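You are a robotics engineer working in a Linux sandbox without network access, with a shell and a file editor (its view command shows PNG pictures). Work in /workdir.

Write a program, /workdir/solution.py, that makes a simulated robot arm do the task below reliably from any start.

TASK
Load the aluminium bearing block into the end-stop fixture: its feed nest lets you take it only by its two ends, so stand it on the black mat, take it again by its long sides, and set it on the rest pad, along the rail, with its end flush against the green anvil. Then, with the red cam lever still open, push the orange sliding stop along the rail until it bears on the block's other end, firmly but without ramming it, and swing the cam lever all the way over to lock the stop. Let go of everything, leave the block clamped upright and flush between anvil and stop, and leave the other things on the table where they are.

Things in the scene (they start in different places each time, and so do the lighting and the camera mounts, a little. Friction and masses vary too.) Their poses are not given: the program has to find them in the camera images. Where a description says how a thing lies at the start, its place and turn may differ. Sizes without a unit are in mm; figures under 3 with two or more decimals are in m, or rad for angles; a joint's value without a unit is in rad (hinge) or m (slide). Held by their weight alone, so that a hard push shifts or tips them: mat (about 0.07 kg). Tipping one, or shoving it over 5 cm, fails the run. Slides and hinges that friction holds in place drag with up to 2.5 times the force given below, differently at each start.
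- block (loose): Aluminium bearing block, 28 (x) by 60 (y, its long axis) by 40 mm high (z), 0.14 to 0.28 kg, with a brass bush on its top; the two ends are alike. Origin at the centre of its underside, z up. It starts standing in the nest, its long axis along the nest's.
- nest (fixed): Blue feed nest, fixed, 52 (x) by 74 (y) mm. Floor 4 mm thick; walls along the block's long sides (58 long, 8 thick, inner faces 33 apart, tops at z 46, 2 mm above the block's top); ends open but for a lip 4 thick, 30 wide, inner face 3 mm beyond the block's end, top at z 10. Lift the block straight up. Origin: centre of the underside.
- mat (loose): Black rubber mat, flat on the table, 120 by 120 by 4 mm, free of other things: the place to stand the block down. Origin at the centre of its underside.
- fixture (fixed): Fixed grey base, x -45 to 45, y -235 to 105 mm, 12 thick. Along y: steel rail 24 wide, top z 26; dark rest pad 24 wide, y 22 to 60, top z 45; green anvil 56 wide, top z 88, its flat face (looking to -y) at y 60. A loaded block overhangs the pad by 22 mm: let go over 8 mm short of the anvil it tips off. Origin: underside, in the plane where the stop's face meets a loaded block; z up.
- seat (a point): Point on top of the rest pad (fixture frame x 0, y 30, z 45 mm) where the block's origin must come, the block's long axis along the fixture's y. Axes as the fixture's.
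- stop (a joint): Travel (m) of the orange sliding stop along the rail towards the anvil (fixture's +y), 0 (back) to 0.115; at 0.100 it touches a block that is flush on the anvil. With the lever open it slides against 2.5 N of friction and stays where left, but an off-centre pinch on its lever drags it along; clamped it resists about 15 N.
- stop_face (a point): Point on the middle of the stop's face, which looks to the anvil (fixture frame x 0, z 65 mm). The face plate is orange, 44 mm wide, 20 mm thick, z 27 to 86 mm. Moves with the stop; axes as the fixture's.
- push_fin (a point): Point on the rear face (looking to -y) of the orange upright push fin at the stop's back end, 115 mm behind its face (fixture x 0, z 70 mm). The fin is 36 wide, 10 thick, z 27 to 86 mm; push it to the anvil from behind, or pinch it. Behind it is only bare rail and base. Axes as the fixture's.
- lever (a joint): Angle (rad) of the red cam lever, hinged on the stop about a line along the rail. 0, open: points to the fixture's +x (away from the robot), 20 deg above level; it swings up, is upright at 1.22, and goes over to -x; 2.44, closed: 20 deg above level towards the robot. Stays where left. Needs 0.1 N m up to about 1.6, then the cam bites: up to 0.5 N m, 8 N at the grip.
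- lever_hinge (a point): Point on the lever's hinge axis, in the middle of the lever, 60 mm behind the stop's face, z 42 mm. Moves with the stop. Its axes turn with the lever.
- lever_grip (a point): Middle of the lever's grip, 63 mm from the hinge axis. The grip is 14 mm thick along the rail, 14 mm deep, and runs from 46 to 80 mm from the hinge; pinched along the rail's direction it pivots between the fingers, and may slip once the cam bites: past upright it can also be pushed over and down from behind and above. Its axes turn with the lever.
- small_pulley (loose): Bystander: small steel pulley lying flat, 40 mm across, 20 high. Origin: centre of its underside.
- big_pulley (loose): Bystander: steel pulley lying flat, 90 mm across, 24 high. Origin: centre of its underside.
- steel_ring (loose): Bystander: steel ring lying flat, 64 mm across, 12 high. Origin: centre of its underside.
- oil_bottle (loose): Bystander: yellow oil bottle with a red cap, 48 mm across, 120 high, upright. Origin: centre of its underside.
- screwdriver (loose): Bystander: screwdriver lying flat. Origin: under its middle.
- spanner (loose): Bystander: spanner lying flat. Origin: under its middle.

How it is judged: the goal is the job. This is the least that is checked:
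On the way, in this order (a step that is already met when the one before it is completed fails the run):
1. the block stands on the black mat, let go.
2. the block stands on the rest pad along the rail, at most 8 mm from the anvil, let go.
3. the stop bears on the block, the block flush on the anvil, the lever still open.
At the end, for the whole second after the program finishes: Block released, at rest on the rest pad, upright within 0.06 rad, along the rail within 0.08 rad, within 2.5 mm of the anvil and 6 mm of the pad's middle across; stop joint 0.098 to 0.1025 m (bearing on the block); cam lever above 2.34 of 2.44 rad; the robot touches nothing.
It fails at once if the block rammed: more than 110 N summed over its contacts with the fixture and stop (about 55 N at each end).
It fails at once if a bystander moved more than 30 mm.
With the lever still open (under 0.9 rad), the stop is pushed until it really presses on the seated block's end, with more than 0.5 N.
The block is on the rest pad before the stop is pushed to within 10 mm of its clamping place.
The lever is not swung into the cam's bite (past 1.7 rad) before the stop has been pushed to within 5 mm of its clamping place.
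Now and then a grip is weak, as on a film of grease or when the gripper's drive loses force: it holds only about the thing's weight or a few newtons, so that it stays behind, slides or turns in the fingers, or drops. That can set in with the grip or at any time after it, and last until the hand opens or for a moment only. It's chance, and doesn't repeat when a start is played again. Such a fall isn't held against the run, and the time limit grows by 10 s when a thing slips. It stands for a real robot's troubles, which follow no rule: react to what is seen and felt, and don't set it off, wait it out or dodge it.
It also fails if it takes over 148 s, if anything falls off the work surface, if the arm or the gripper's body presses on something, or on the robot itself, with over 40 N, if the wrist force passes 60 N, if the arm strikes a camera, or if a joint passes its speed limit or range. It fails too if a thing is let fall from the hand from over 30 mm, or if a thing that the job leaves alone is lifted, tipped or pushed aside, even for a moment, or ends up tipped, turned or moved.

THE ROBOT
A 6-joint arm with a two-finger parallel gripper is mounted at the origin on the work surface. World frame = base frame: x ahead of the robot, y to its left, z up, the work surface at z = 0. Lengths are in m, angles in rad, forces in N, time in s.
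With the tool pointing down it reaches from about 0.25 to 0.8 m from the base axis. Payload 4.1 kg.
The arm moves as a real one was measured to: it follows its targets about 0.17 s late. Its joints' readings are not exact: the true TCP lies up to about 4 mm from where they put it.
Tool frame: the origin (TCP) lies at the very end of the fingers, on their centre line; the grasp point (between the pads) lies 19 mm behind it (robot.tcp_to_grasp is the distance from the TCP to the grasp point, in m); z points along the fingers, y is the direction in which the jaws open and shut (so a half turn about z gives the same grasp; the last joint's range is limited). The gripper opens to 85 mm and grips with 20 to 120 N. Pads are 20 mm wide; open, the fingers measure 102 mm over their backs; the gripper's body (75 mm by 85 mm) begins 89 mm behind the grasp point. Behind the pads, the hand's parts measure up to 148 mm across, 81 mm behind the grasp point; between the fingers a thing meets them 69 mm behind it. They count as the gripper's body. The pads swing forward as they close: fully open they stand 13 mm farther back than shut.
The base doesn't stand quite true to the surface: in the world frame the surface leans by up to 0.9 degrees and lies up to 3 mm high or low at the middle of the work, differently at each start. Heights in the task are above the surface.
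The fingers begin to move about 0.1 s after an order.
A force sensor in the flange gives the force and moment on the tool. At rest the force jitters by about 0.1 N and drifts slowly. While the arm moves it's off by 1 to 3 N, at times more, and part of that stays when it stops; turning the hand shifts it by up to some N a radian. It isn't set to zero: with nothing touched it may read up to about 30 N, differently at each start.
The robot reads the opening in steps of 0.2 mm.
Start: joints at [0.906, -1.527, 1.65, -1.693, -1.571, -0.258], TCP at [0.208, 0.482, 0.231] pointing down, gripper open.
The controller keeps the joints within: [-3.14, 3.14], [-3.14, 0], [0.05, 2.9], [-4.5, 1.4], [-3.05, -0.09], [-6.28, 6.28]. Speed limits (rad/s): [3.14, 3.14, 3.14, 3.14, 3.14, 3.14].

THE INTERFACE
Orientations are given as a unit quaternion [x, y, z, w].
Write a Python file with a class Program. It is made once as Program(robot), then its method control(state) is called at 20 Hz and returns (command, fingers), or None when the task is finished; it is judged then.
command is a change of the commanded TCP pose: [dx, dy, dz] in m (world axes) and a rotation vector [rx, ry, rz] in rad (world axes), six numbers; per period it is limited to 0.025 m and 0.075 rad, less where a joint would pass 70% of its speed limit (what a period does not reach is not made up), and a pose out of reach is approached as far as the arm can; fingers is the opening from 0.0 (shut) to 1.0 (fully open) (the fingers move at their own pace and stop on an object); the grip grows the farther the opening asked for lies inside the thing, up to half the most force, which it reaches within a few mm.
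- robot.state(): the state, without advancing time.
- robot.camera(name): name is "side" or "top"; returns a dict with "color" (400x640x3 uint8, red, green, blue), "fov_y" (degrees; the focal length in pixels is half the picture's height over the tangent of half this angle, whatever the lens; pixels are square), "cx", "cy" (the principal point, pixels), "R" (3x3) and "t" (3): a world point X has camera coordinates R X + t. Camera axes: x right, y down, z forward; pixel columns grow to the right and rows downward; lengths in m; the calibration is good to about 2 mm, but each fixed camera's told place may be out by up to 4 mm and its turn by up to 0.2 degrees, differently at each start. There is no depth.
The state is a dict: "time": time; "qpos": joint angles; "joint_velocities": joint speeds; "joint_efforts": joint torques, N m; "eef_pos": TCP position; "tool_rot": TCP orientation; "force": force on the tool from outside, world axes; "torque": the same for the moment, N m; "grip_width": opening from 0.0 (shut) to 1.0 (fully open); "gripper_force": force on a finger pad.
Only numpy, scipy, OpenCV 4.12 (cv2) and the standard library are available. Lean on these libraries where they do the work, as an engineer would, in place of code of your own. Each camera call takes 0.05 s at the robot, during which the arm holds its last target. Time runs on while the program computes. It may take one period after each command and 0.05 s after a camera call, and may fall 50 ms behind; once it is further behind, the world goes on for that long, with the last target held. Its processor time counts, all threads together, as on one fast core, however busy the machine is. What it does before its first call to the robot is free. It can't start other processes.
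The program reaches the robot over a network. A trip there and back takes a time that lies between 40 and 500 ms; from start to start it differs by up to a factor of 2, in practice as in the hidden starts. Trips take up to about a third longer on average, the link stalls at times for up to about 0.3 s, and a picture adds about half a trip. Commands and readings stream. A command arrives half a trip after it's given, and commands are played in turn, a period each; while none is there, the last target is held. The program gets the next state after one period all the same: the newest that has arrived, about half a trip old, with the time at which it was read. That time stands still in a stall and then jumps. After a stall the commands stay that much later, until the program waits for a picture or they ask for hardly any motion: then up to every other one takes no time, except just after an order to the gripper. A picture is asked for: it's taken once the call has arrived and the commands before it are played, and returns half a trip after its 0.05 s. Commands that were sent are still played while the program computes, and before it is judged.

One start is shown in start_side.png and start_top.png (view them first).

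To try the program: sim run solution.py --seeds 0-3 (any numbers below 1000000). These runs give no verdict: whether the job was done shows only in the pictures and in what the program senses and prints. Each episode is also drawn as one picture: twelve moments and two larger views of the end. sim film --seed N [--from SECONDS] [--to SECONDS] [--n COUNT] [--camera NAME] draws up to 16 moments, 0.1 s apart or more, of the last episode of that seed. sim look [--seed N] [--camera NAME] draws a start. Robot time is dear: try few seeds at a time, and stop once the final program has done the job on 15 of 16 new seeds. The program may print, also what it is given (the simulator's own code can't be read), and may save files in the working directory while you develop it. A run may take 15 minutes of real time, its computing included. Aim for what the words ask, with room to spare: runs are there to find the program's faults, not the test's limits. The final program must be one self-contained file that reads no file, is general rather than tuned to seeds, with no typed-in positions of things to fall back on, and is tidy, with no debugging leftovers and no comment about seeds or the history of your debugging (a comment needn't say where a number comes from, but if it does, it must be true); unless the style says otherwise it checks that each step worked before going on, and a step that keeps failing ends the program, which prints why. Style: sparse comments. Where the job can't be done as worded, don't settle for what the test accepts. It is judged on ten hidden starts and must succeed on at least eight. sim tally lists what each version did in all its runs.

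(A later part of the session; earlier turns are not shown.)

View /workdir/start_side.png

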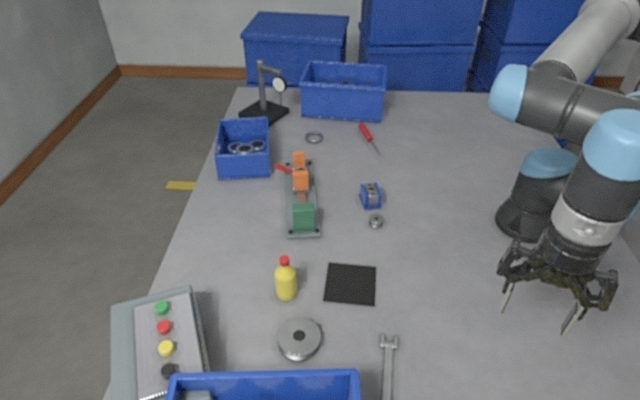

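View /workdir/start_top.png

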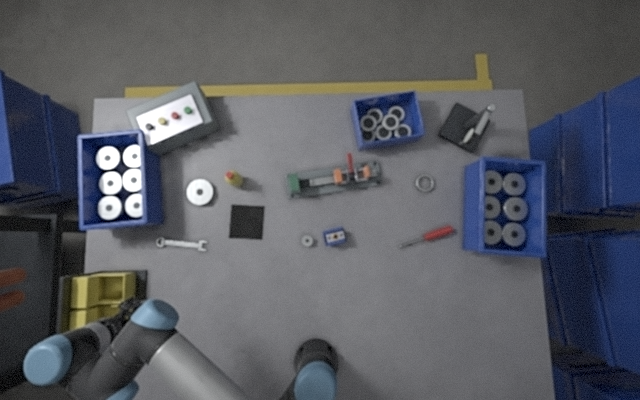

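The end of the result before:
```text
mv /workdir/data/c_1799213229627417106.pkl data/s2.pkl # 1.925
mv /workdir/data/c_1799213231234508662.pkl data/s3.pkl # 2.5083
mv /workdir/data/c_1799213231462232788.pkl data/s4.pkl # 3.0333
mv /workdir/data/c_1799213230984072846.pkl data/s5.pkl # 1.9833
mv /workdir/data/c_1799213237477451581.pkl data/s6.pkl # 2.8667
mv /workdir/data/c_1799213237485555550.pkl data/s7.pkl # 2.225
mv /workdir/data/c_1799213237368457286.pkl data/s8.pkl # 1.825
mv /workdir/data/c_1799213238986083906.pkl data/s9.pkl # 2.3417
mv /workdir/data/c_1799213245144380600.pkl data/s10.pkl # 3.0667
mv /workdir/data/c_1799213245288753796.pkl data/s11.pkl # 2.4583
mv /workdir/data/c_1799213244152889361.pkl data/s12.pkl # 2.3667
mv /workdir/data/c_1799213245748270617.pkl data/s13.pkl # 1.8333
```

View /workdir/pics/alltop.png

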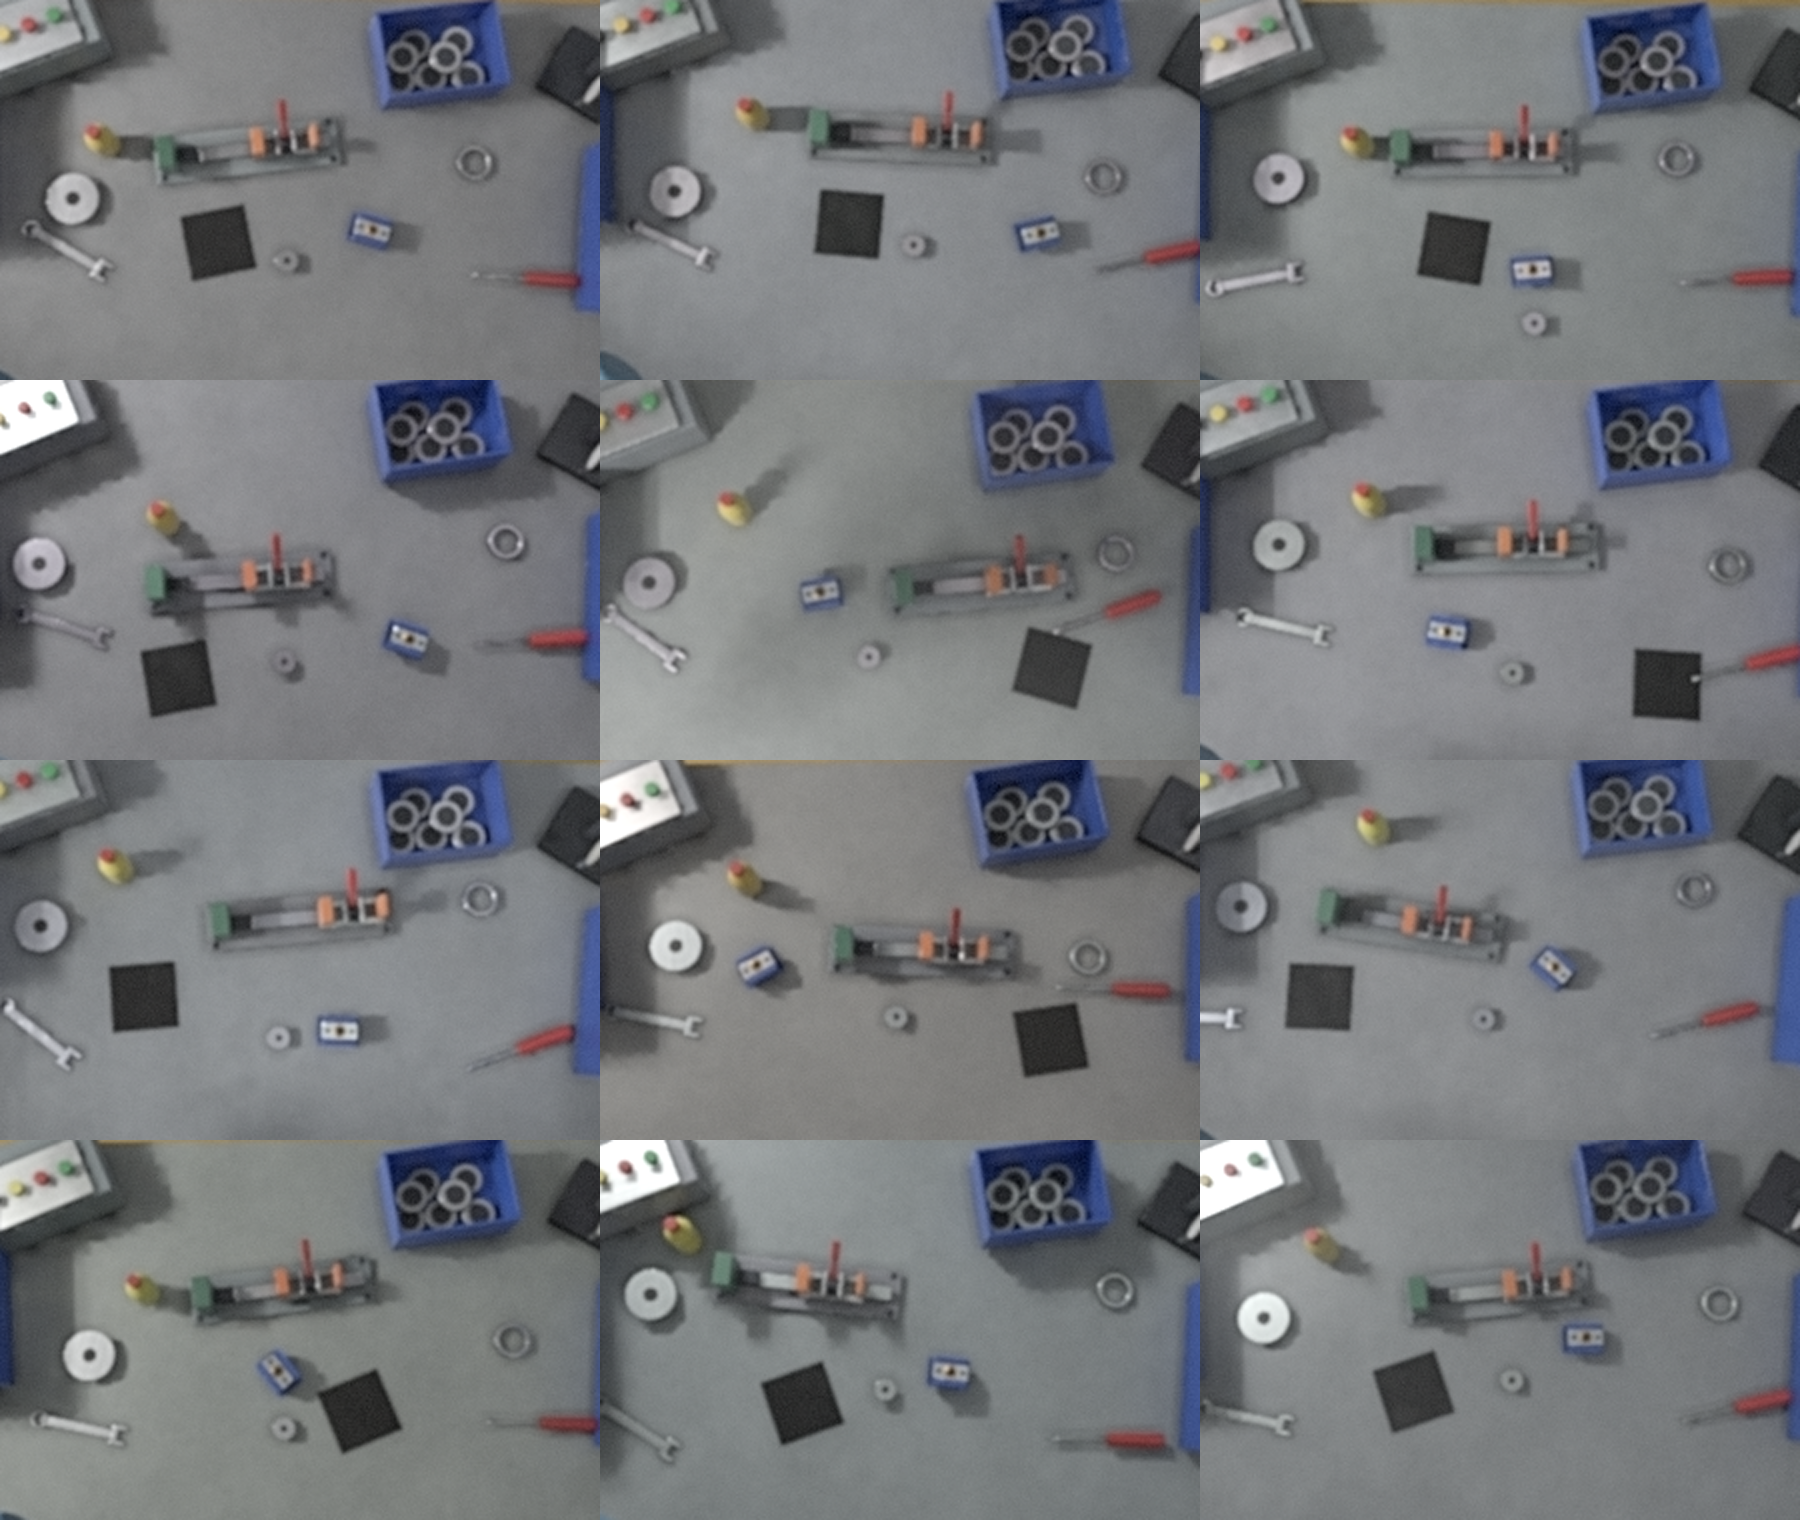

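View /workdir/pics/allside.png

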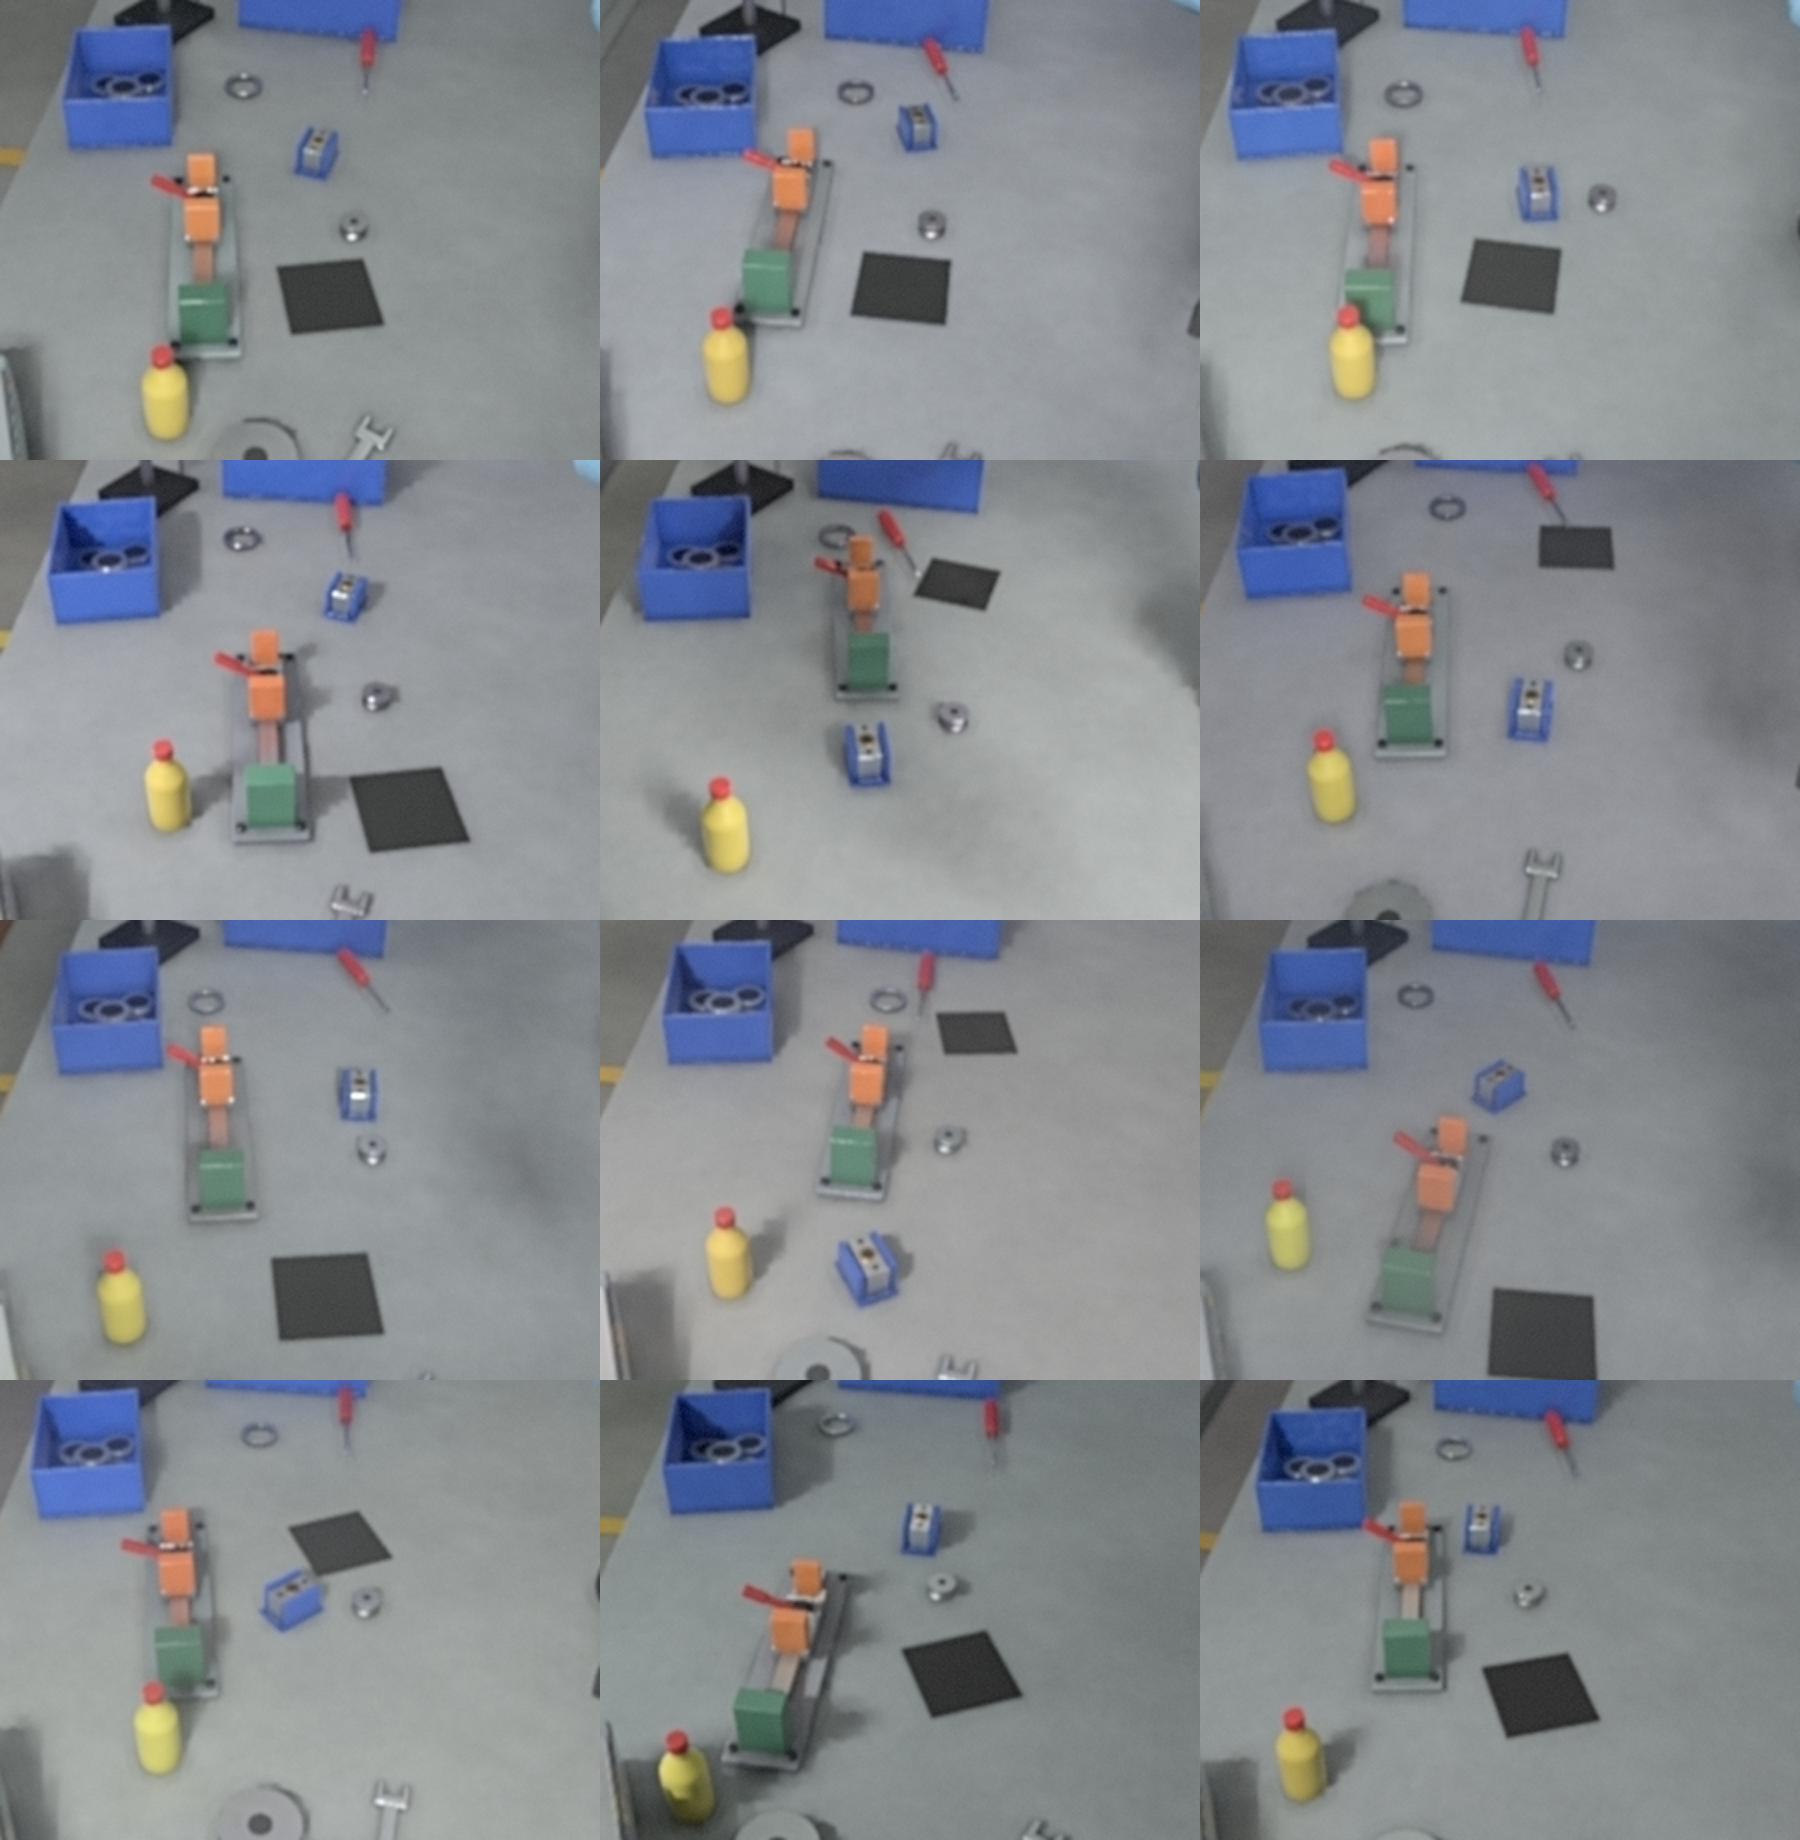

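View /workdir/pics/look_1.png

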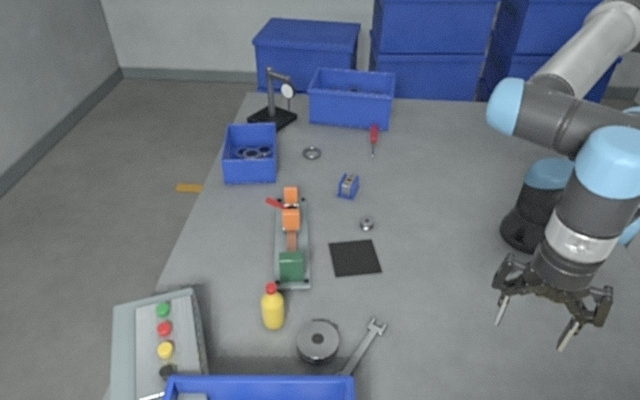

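```bash
cd /workdir; cat > v.py <<'E'
import pickle,cv2,numpy as np
def ortho(c,img,x0,x1,y0,y1,z,res):
    f=200/np.tan(np.radians(c['fov_y'])/2)
    X,Y=np.meshgrid(np.arange(x1,x0,-res),np.arange(y1,y0,-res),indexing='ij')
    P=np.stack([X,Y,X*0+z],-1)@c['R'].T+c['t']
    return cv2.remap(img,(P[...,0]/P[...,2]*f+c['cx']).astype('f4'),(P[...,1]/P[...,2]*f+c['cy']).astype('f4'),cv2.INTER_CUBIC)
d=pickle.load(open('data/s0.pkl','rb'))
o=[]
for n in('top','side'):
    a=np.mean([c['color'] for c in d[n]],0).astype('f4')
    im=ortho(d[n][0],a,-0.2,1.1,-0.9,0.9,0,0.0015).clip(0,255).astype('u1').copy()
    for x in np.arange(-0.2,1.1,0.1): cv2.line(im,(0,int((1.1-x)/.0015)),(2000,int((1.1-x)/.0015)),(255,255,0),1)
    for y in np.arange(-0.9,.9,0.1): cv2.line(im,(int((.9-y)/.0015),0),(int((.9-y)/.0015),2000),(255,255,0),1)
    o.append(im)
cv2.imwrite('pics/o.png',np.vstack(o)[...,::-1])
E
python3 v.py
```

View /workdir/pics/o.png

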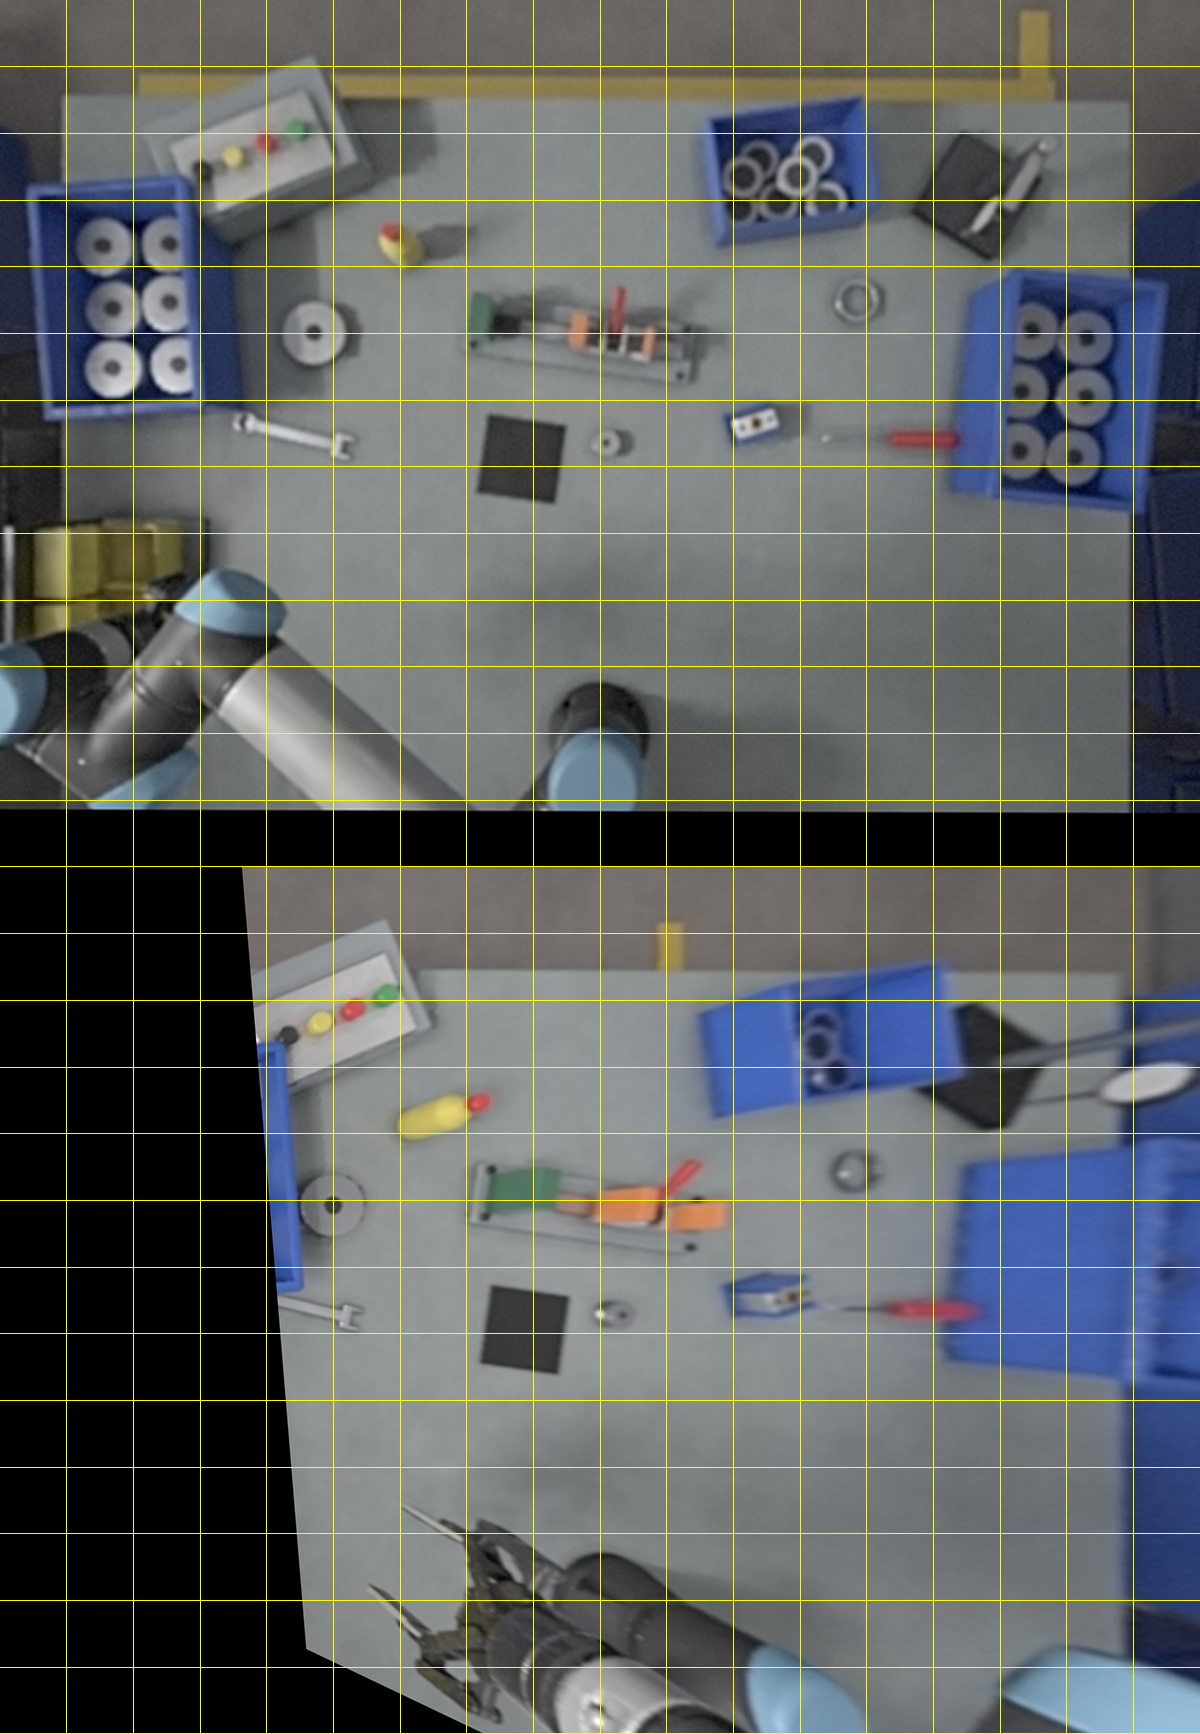

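```bash
cd /workdir; cat > vis.py <<'E'
import cv2
import numpy as np
from scipy.optimize import least_squares
from scipy.spatial.transform import Rotation
from scipy.special import expit

cv2.setNumThreads(1)
MM = 1e-3
EYE = np.eye(3)
UP = np.array([0.0, 0.0, 1.0])


def rot_z(a):
    c, s = np.cos(a), np.sin(a)
    return np.array([[c, -s, 0], [s, c, 0], [0, 0, 1]])


def rot_y(a):
    c, s = np.cos(a), np.sin(a)
    return np.array([[c, 0, s], [0, 1, 0], [-s, 0, c]])


def wrap_half(a):
    return (a + np.pi / 2) % np.pi - np.pi / 2


# ---------------------------------------------------------------- shapes

CORNERS = np.array([[x, y, z] for x in (0, 1) for y in (0, 1) for z in (0, 1)])
FACES = np.array([[0, 1, 3, 2], [4, 6, 7, 5], [0, 4, 5, 1], [2, 3, 7, 6], [0, 2, 6, 4], [1, 5, 7, 3]])


def box(x, y, z):
    """Corners (m) of a box given by its three ranges (mm)."""
    return np.array([x, y, z])[np.arange(3), CORNERS] * MM


def placed(boxes, R, p):
    return [b @ R.T + p for b in boxes]


MAT = [box((-60, 60), (-60, 60), (0, 4))]
BLOCK = [box((-14, 14), (-30, 30), (0, 40)), box((-7, 7), (-7, 7), (40, 41))]
NEST = [box((-26, 26), (-37, 37), (0, 4)),
        box((-24.5, -16.5), (-29, 29), (4, 46)), box((16.5, 24.5), (-29, 29), (4, 46)),
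        box((-15, 15), (-37, -33), (4, 10)), box((-15, 15), (33, 37), (4, 10))]
FRAME = [box((-45, 45), (-235, 105), (0, 12)), box((-12, 12), (-225, 22), (12, 26)),
         box((-12, 12), (22, 60), (12, 45)), box((-28, 28), (60, 90), (12, 88))]
STOP = [box((-22, 22), (-20, 0), (27, 86)), box((-22, 22), (-105, -20), (27, 45)),
        box((-18, 18), (-115, -105), (27, 86))]
LEVER = [box((20, 46), (-5, 5), (-5, 5)), box((46, 80), (-7, 7), (-7, 7))]
HINGE = np.array([0, -60, 42]) * MM
LEVER_RISE = np.radians(20)


def fixture_boxes(travel, lever):
    face = np.array([0, travel - 0.1, 0])
    return FRAME + placed(STOP, EYE, face) + placed(LEVER, rot_y(-LEVER_RISE - lever), face + HINGE)


# ---------------------------------------------------------------- vision

class View:
    """One camera picture, white-balanced on the table."""
    BLUR = 0.5
    CHANNELS = np.array([[0.58, 0.58, 0.58], [0.71, 0, -0.71], [-0.41, 0.82, -0.41]]).T

    def __init__(self, shot):
        self.R, self.t = np.asarray(shot["R"]), np.asarray(shot["t"])
        self.eye = -self.R.T @ self.t
        rgb = shot["color"].astype(np.float32)
        self.f = rgb.shape[0] / 2 / np.tan(np.radians(shot["fov_y"]) / 2)
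        self.c = np.array([shot["cx"], shot["cy"]])
        grid = np.mgrid[0.3:0.75:0.015, -0.35:0.35:0.015, 0:1].reshape(3, -1).T
        u, v = np.clip(self.project(grid), 0, (rgb.shape[1] - 1, rgb.shape[0] - 1)).astype(int).T
        self.rgb = rgb / np.median(rgb[v, u], axis=0)

    def project(self, X):
        P = X @ self.R.T + self.t
        return P[..., :2] / P[..., 2:] * self.f + self.c

    def on_plane(self, uv, z):
        ray = np.append((np.asarray(uv) - self.c) / self.f, 1) @ self.R
        return self.eye + ray * (z - self.eye[2]) / ray[2]

    def ortho(self, z):
        """The work area as seen on the plane at height z: rows along x, columns along y."""
        x, y = np.meshgrid(GRID_X, GRID_Y, indexing="ij")
        uv = self.project(np.dstack([x, y, np.full_like(x, z)])).astype(np.float32)
        return cv2.remap(self.rgb, uv, None, cv2.INTER_LINEAR, borderMode=cv2.BORDER_REPLICATE)

    def pixels_near(self, boxes, margin):
        mask = np.zeros(self.rgb.shape[:2], np.uint8)
        for b in boxes:
            cv2.fillConvexPoly(mask, cv2.convexHull(np.rint(self.project(b)).astype(np.int32)), 1)
        mask = cv2.dilate(mask, np.ones((2 * margin + 1,) * 2, np.uint8))
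        return np.argwhere(mask)[:, ::-1]

    def layers(self, boxes):
        """Back-to-front order of the boxes, each with the faces that look to the camera."""
        lo = [b.min(0) for b in boxes]
        hi = [b.max(0) for b in boxes]
        mid = np.array([b.mean(0) for b in boxes])

        def hides(i, j):
            for k in (i, j):
                axes = boxes[k][[4, 2, 1]] - boxes[k][0]
                for a in axes[::-1] / np.linalg.norm(axes[::-1], axis=1, keepdims=True):
                    pi, pj, e = boxes[i] @ a, boxes[j] @ a, self.eye @ a
                    if pi.min() >= pj.max() - 1e-6:
                        return e > pi.min()
                    if pj.min() >= pi.max() - 1e-6:
                        return e < pi.max()
            return mid[i, 2] > mid[j, 2]

        todo, order = list(range(len(boxes))), []
        hidden = np.array([[i != j and hides(i, j) for j in todo] for i in todo])
        while todo:
            i = min(todo, key=lambda i: hidden[i, todo].sum())
            todo.remove(i)
            centres = boxes[i][FACES].mean(1)
            facing = np.sum((centres - mid[i]) * (self.eye - centres), axis=1) > 0
            order.append((i, FACES[facing]))
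        return order

    def coverage(self, boxes, layers, uv):
        """Blurred share of each pixel that every visible face covers; the last row is background."""
        free, rows = np.ones(len(uv), np.float32), []
        for i, faces in layers[::-1]:
            quad = self.project(boxes[i])[faces]
            edge = np.roll(quad, -1, axis=1) - quad
            n = edge[..., ::-1] * (1, -1) / (np.linalg.norm(edge, axis=2, keepdims=True) + 1e-9) / self.BLUR
            inside = expit(n.astype(np.float32) @ uv.T - np.sum(n * quad, axis=2, keepdims=True).astype(np.float32))
            strips = np.maximum(inside[:, :2] + inside[:, 2:] - 1, 0)
            share = strips[:, 0] * strips[:, 1]
            rows.append(share * free)
            free = free * np.maximum(1 - share.sum(0), 0)
        return np.vstack(rows + [free])


class Match:
    """Compares boxes with a view, giving each face the flat colour that suits it best."""

    def __init__(self, view, boxes, region, grey_weight):
        self.view, self.layers = view, view.layers(boxes)
        px = view.pixels_near(region, 3)
        self.uv = px.astype(np.float32)
        self.seen = view.rgb[px[:, 1], px[:, 0]] @ View.CHANNELS * (grey_weight, 1, 1)

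    def residual(self, boxes):
        A = self.view.coverage(boxes, self.layers, self.uv).astype(float)
        self.colours = np.linalg.solve(A @ A.T + 0.01 * np.eye(len(A)), A @ self.seen)
        self.pred = A.T @ self.colours
        return (self.pred - self.seen).ravel()


def fit(view, model, start, step, focus=slice(None), grey_weight=0.3, rounds=2):
    """Parameters of model(p) that match the view best, and the share of the picture left unexplained."""
    p, step = np.array(start, float), np.asarray(step)
    for _ in range(rounds):
        boxes = model(p)
        region = boxes[focus] if isinstance(focus, slice) else [boxes[i] for i in focus]
        match = Match(view, boxes, region, grey_weight)
        base = p
        result = least_squares(lambda d: match.residual(model(base + (d - 10) * step)), np.full(len(p), 10.0),
                               diff_step=0.01, loss="soft_l1", f_scale=0.08, max_nfev=8, xtol=1e-3, ftol=1e-3)
        p = base + (result.x - 10) * step
    match.residual(model(p))
    fit.match = match
    return p, np.sum(result.fun ** 2) / np.sum((match.seen - match.seen.mean(0)) ** 2)


CELL = 0.002
GRID_X, GRID_Y = np.arange(0.2, 0.85, CELL), np.arange(-0.55, 0.55, CELL)


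def blobs(mask, least, most):
    """(centre, (short, long), heading of the long side, fill) of each blob with an area (mm2) in range."""
    found = []
    count, labels, stats, _ = cv2.connectedComponentsWithStats(mask.astype(np.uint8))
    for i in range(1, count):
        area = stats[i, cv2.CC_STAT_AREA] * (CELL / MM) ** 2
        if least < area < most:
            cells = np.argwhere(labels == i).astype(np.float32)
            centre, (a, b), angle = cv2.minAreaRect(cells)
            size = (np.sort([a, b]) + 1) * CELL / MM
            found.append((np.array(centre) * CELL + (GRID_X[0], GRID_Y[0]), size,
                          np.radians(angle + (90 if b > a else 0)), area / size.prod()))
    return found


def spot_fixture(top):
    r, g, b = cv2.split(cv2.GaussianBlur(top.ortho(0.086), (0, 0), 1))
    greens = blobs(g - np.maximum(r, b) > 0.08 * (g + 0.3), 900, 6000)
    oranges = blobs((r - b > 0.28 * r) & (r - g > 0.17 * r) & (g - b > 0.07 * r) & (r > 0.6), 120, 3500)
    options = []
    for anvil, *_ in greens:
        for plate, *_ in oranges:
            for fin, *_ in oranges:
                length = np.linalg.norm(anvil - fin)
                if not 0.16 < length < 0.32:
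                    continue
                along = (anvil - fin) / length
                miss = np.linalg.norm(fin + 0.1 * along - plate)
                options.append((miss, [*(anvil - 0.075 * along), np.arctan2(-along[0], along[1]), 0.285 - length]))
    options = [o for o in options if o[0] < 0.02]
    return min(options)[1] if options else None


def spot_nest(top):
    r, g, b = cv2.split(cv2.GaussianBlur(top.ortho(0.04), (0, 0), 1))
    blue = (b - (r + g) / 2 > 0.16 * (b + 0.3)).astype(np.uint8)
    blue = cv2.morphologyEx(blue, cv2.MORPH_CLOSE, cv2.getStructuringElement(cv2.MORPH_ELLIPSE, (23, 23)))
    options = [(np.abs(size - (55, 72)).sum(), [*c, heading - np.pi / 2]) for c, size, heading, _ in blobs(blue, 1500, 7500)]
    return min(options)[1] if options else None


def spot_mat(top):
    grey = cv2.GaussianBlur(top.ortho(0.004).mean(2), (0, 0), 1)
    options = []
    for level in (0.4, 0.5, 0.6, 0.7):
        dark = cv2.morphologyEx((grey < level).astype(np.uint8), cv2.MORPH_OPEN, np.ones((9, 9), np.uint8))
        options += [(np.abs(size - 120).sum() + 100 * (1 - fill), [*c, heading])
                    for c, size, heading, fill in blobs(dark, 11000, 18000) if np.hypot(*c) < 0.8]
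    return min(options)[1] if options else None
E
cat > tv.py <<'E'
import pickle,time,sys
from vis import *
np.set_printoptions(precision=1,suppress=True,linewidth=200)
def show(v,m,gw):
    uv=m.uv.astype(int); lo=uv.min(0); c=(lo+uv.max(0))//2
    out=[]
    for a in (m.seen,m.pred):
        im=np.zeros((400,640,3)); im[uv[:,1],uv[:,0]]=(a/(gw,1,1))@np.linalg.inv(View.CHANNELS)
        w=50 if gw==.3 else 25
        out.append(cv2.resize(im[c[1]-w:c[1]+w,c[0]-w:c[0]+w],(300,300),interpolation=cv2.INTER_CUBIC))
    return (np.hstack(out)*130).clip(0,255).astype('u1')
rows=[]
for s in range(14):
    d=pickle.load(open(f'data/s{s}.pkl','rb'))
    t0=time.process_time()
    V=[View(d[n][0]) for n in('top','side')]
    f,n,m=spot_fixture(V[0]),spot_nest(V[0]),spot_mat(V[0])
    t1=time.process_time()
    print(s); row=[]
    F=lambda p:placed(fixture_boxes(p[3],p[4]),rot_z(p[2]),np.array([p[0],p[1],0]))
    N=lambda p:placed(NEST+placed(BLOCK,EYE,UP*.004),rot_z(p[2]),np.array([p[0],p[1],0]))
    M=lambda p:placed(MAT,rot_z(p[2]),np.array([p[0],p[1],0]))
    for mod,st,step,kw in ((F,f+[0.],[MM,MM,.005,MM,.02],dict(focus=[3,4,6,8])),(N,n,[MM,MM,.02],dict(grey_weight=.5)),(M,m,[MM,MM,.02],dict(grey_weight=1))):
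        o=[];p=st
        for v in V:
            p,e=fit(v,mod,p,step,**kw); o.append((p,e))
            if mod is not M: row.append(show(v,fit.match,kw.get('grey_weight',.3)))
        print('  ',o[0][0]*1e3,'spot',(st-o[0][0])*1e3,'side',(o[1][0]-o[0][0])*1e3,'%.2f %.2f'%(o[0][1],o[1][1]))
    print('   t',t1-t0,time.process_time()-t1)
    rows.append(np.hstack(row))
cv2.imwrite('pics/o.png',np.vstack(rows[:5])[...,::-1])
E
OMP_NUM_THREADS=1 python3 tv.py
```

View /workdir/pics/o.png

```text
0
   [ 602.7   93.3 -139.4   45.8  406.8] spot [  -0.9    0.6  -10.8   -0.1 -406.8] side [  -6.7   -1.4   -6.2   -0.7 -129.1] 0.13 0.06
   [ 463.5 -227.3  286.9] spot [ -1.9  11.7 -41.9] side [-4.9  4.5  9.8] 0.15 0.12
   [ 412.   117.4 1423.5] spot [0.1 0.1 0.2] side [-5.2  0.2  2.5] 0.02 0.01
   t 0.08581987399999996 0.618671945
1
   [652.8  82.3 -68.7  14.5 234.3] spot [  -2.6   -1.   -21.6    4.4 -234.3] side [   5.1   -7.2   -7.5    3.8 -148.4] 0.15 0.15
   [ 435.6 -113.6  770.7] spot [ -3.3   5.  -62.1] side [  3.5  -6.6 -44.1] 0.29 0.12
   [508.7 127.8  71.2] spot [1.4 0.8 0.1] side [ 4.8 -2.5  9.1] 0.05 0.05
   t 0.05885450400000014 0.4831139069999999
2
   [636.4 140.2 131.2  24.1 280. ] spot [  -0.6   -1.4   -8.3    4.8 -280. ] side [-0.1  1.8  9.5  1.9 31.9] 0.16 0.09
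   [ 499.5 -152.9 -266.3] spot [ -0.7   5.7 -12. ] side [ 1.4  9.8 -2.7] 0.22 0.13
   [475.9 124.  218.6] spot [0.3 0.6 0. ] side [ 1.   6.6 -2.5] 0.02 0.01
   t 0.05403980899999983 0.3833219830000001
3
   [650.2  75.3 -16.8  10.3 250.2] spot [  -2.7   -2.3  -16.5    4.5 -250.2] side [  -0.6    0.5   -2.1   -1.8 -137. ] 0.13 0.10
   [ 477.  -244.9  236.9] spot [-2.6 11.   8.1] side [-0.7  7.8  6.1] 0.25 0.09
   [ 488.2   96.4 3079.3] spot [0.5 0.  6.8] side [ -0.2   7.4 -14.5] 0.02 0.01
   t 0.047016433000000024 0.42530100000000015
4
   [646.7 103.4  32.2  15.9 355.8] spot [  -2.7   -2.4   -6.     2.  -355.8] side [  -1.8   -6.8    3.     2.1 -148.7] 0.16 0.31
/workdir/vis.py:170: RuntimeWarning: Mean of empty slice.
  return p, np.sum(result.fun ** 2) / np.sum((match.seen - match.seen.mean(0)) ** 2)
numpy/_core/_methods.py:136: RuntimeWarning: invalid value encountered in divide
  ret = um.true_divide(
/workdir/vis.py:170: RuntimeWarning: invalid value encountered in scalar divide
  return p, np.sum(result.fun ** 2) / np.sum((match.seen - match.seen.mean(0)) ** 2)
Traceback (most recent call last):
  File "/workdir/tv.py", line 27, in <module>
    if mod is not M: row.append(show(v,fit.match,kw.get('grey_weight',.3)))
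                                ~~~~^^^^^^^^^^^^^^^^^^^^^^^^^^^^^^^^^^^^^^
  File "/workdir/tv.py", line 5, in show
    uv=m.uv.astype(int); lo=uv.min(0); c=(lo+uv.max(0))//2
                            ~~~~~~^^^
ValueError: zero-size array to reduction operation minimum which has no identity
```

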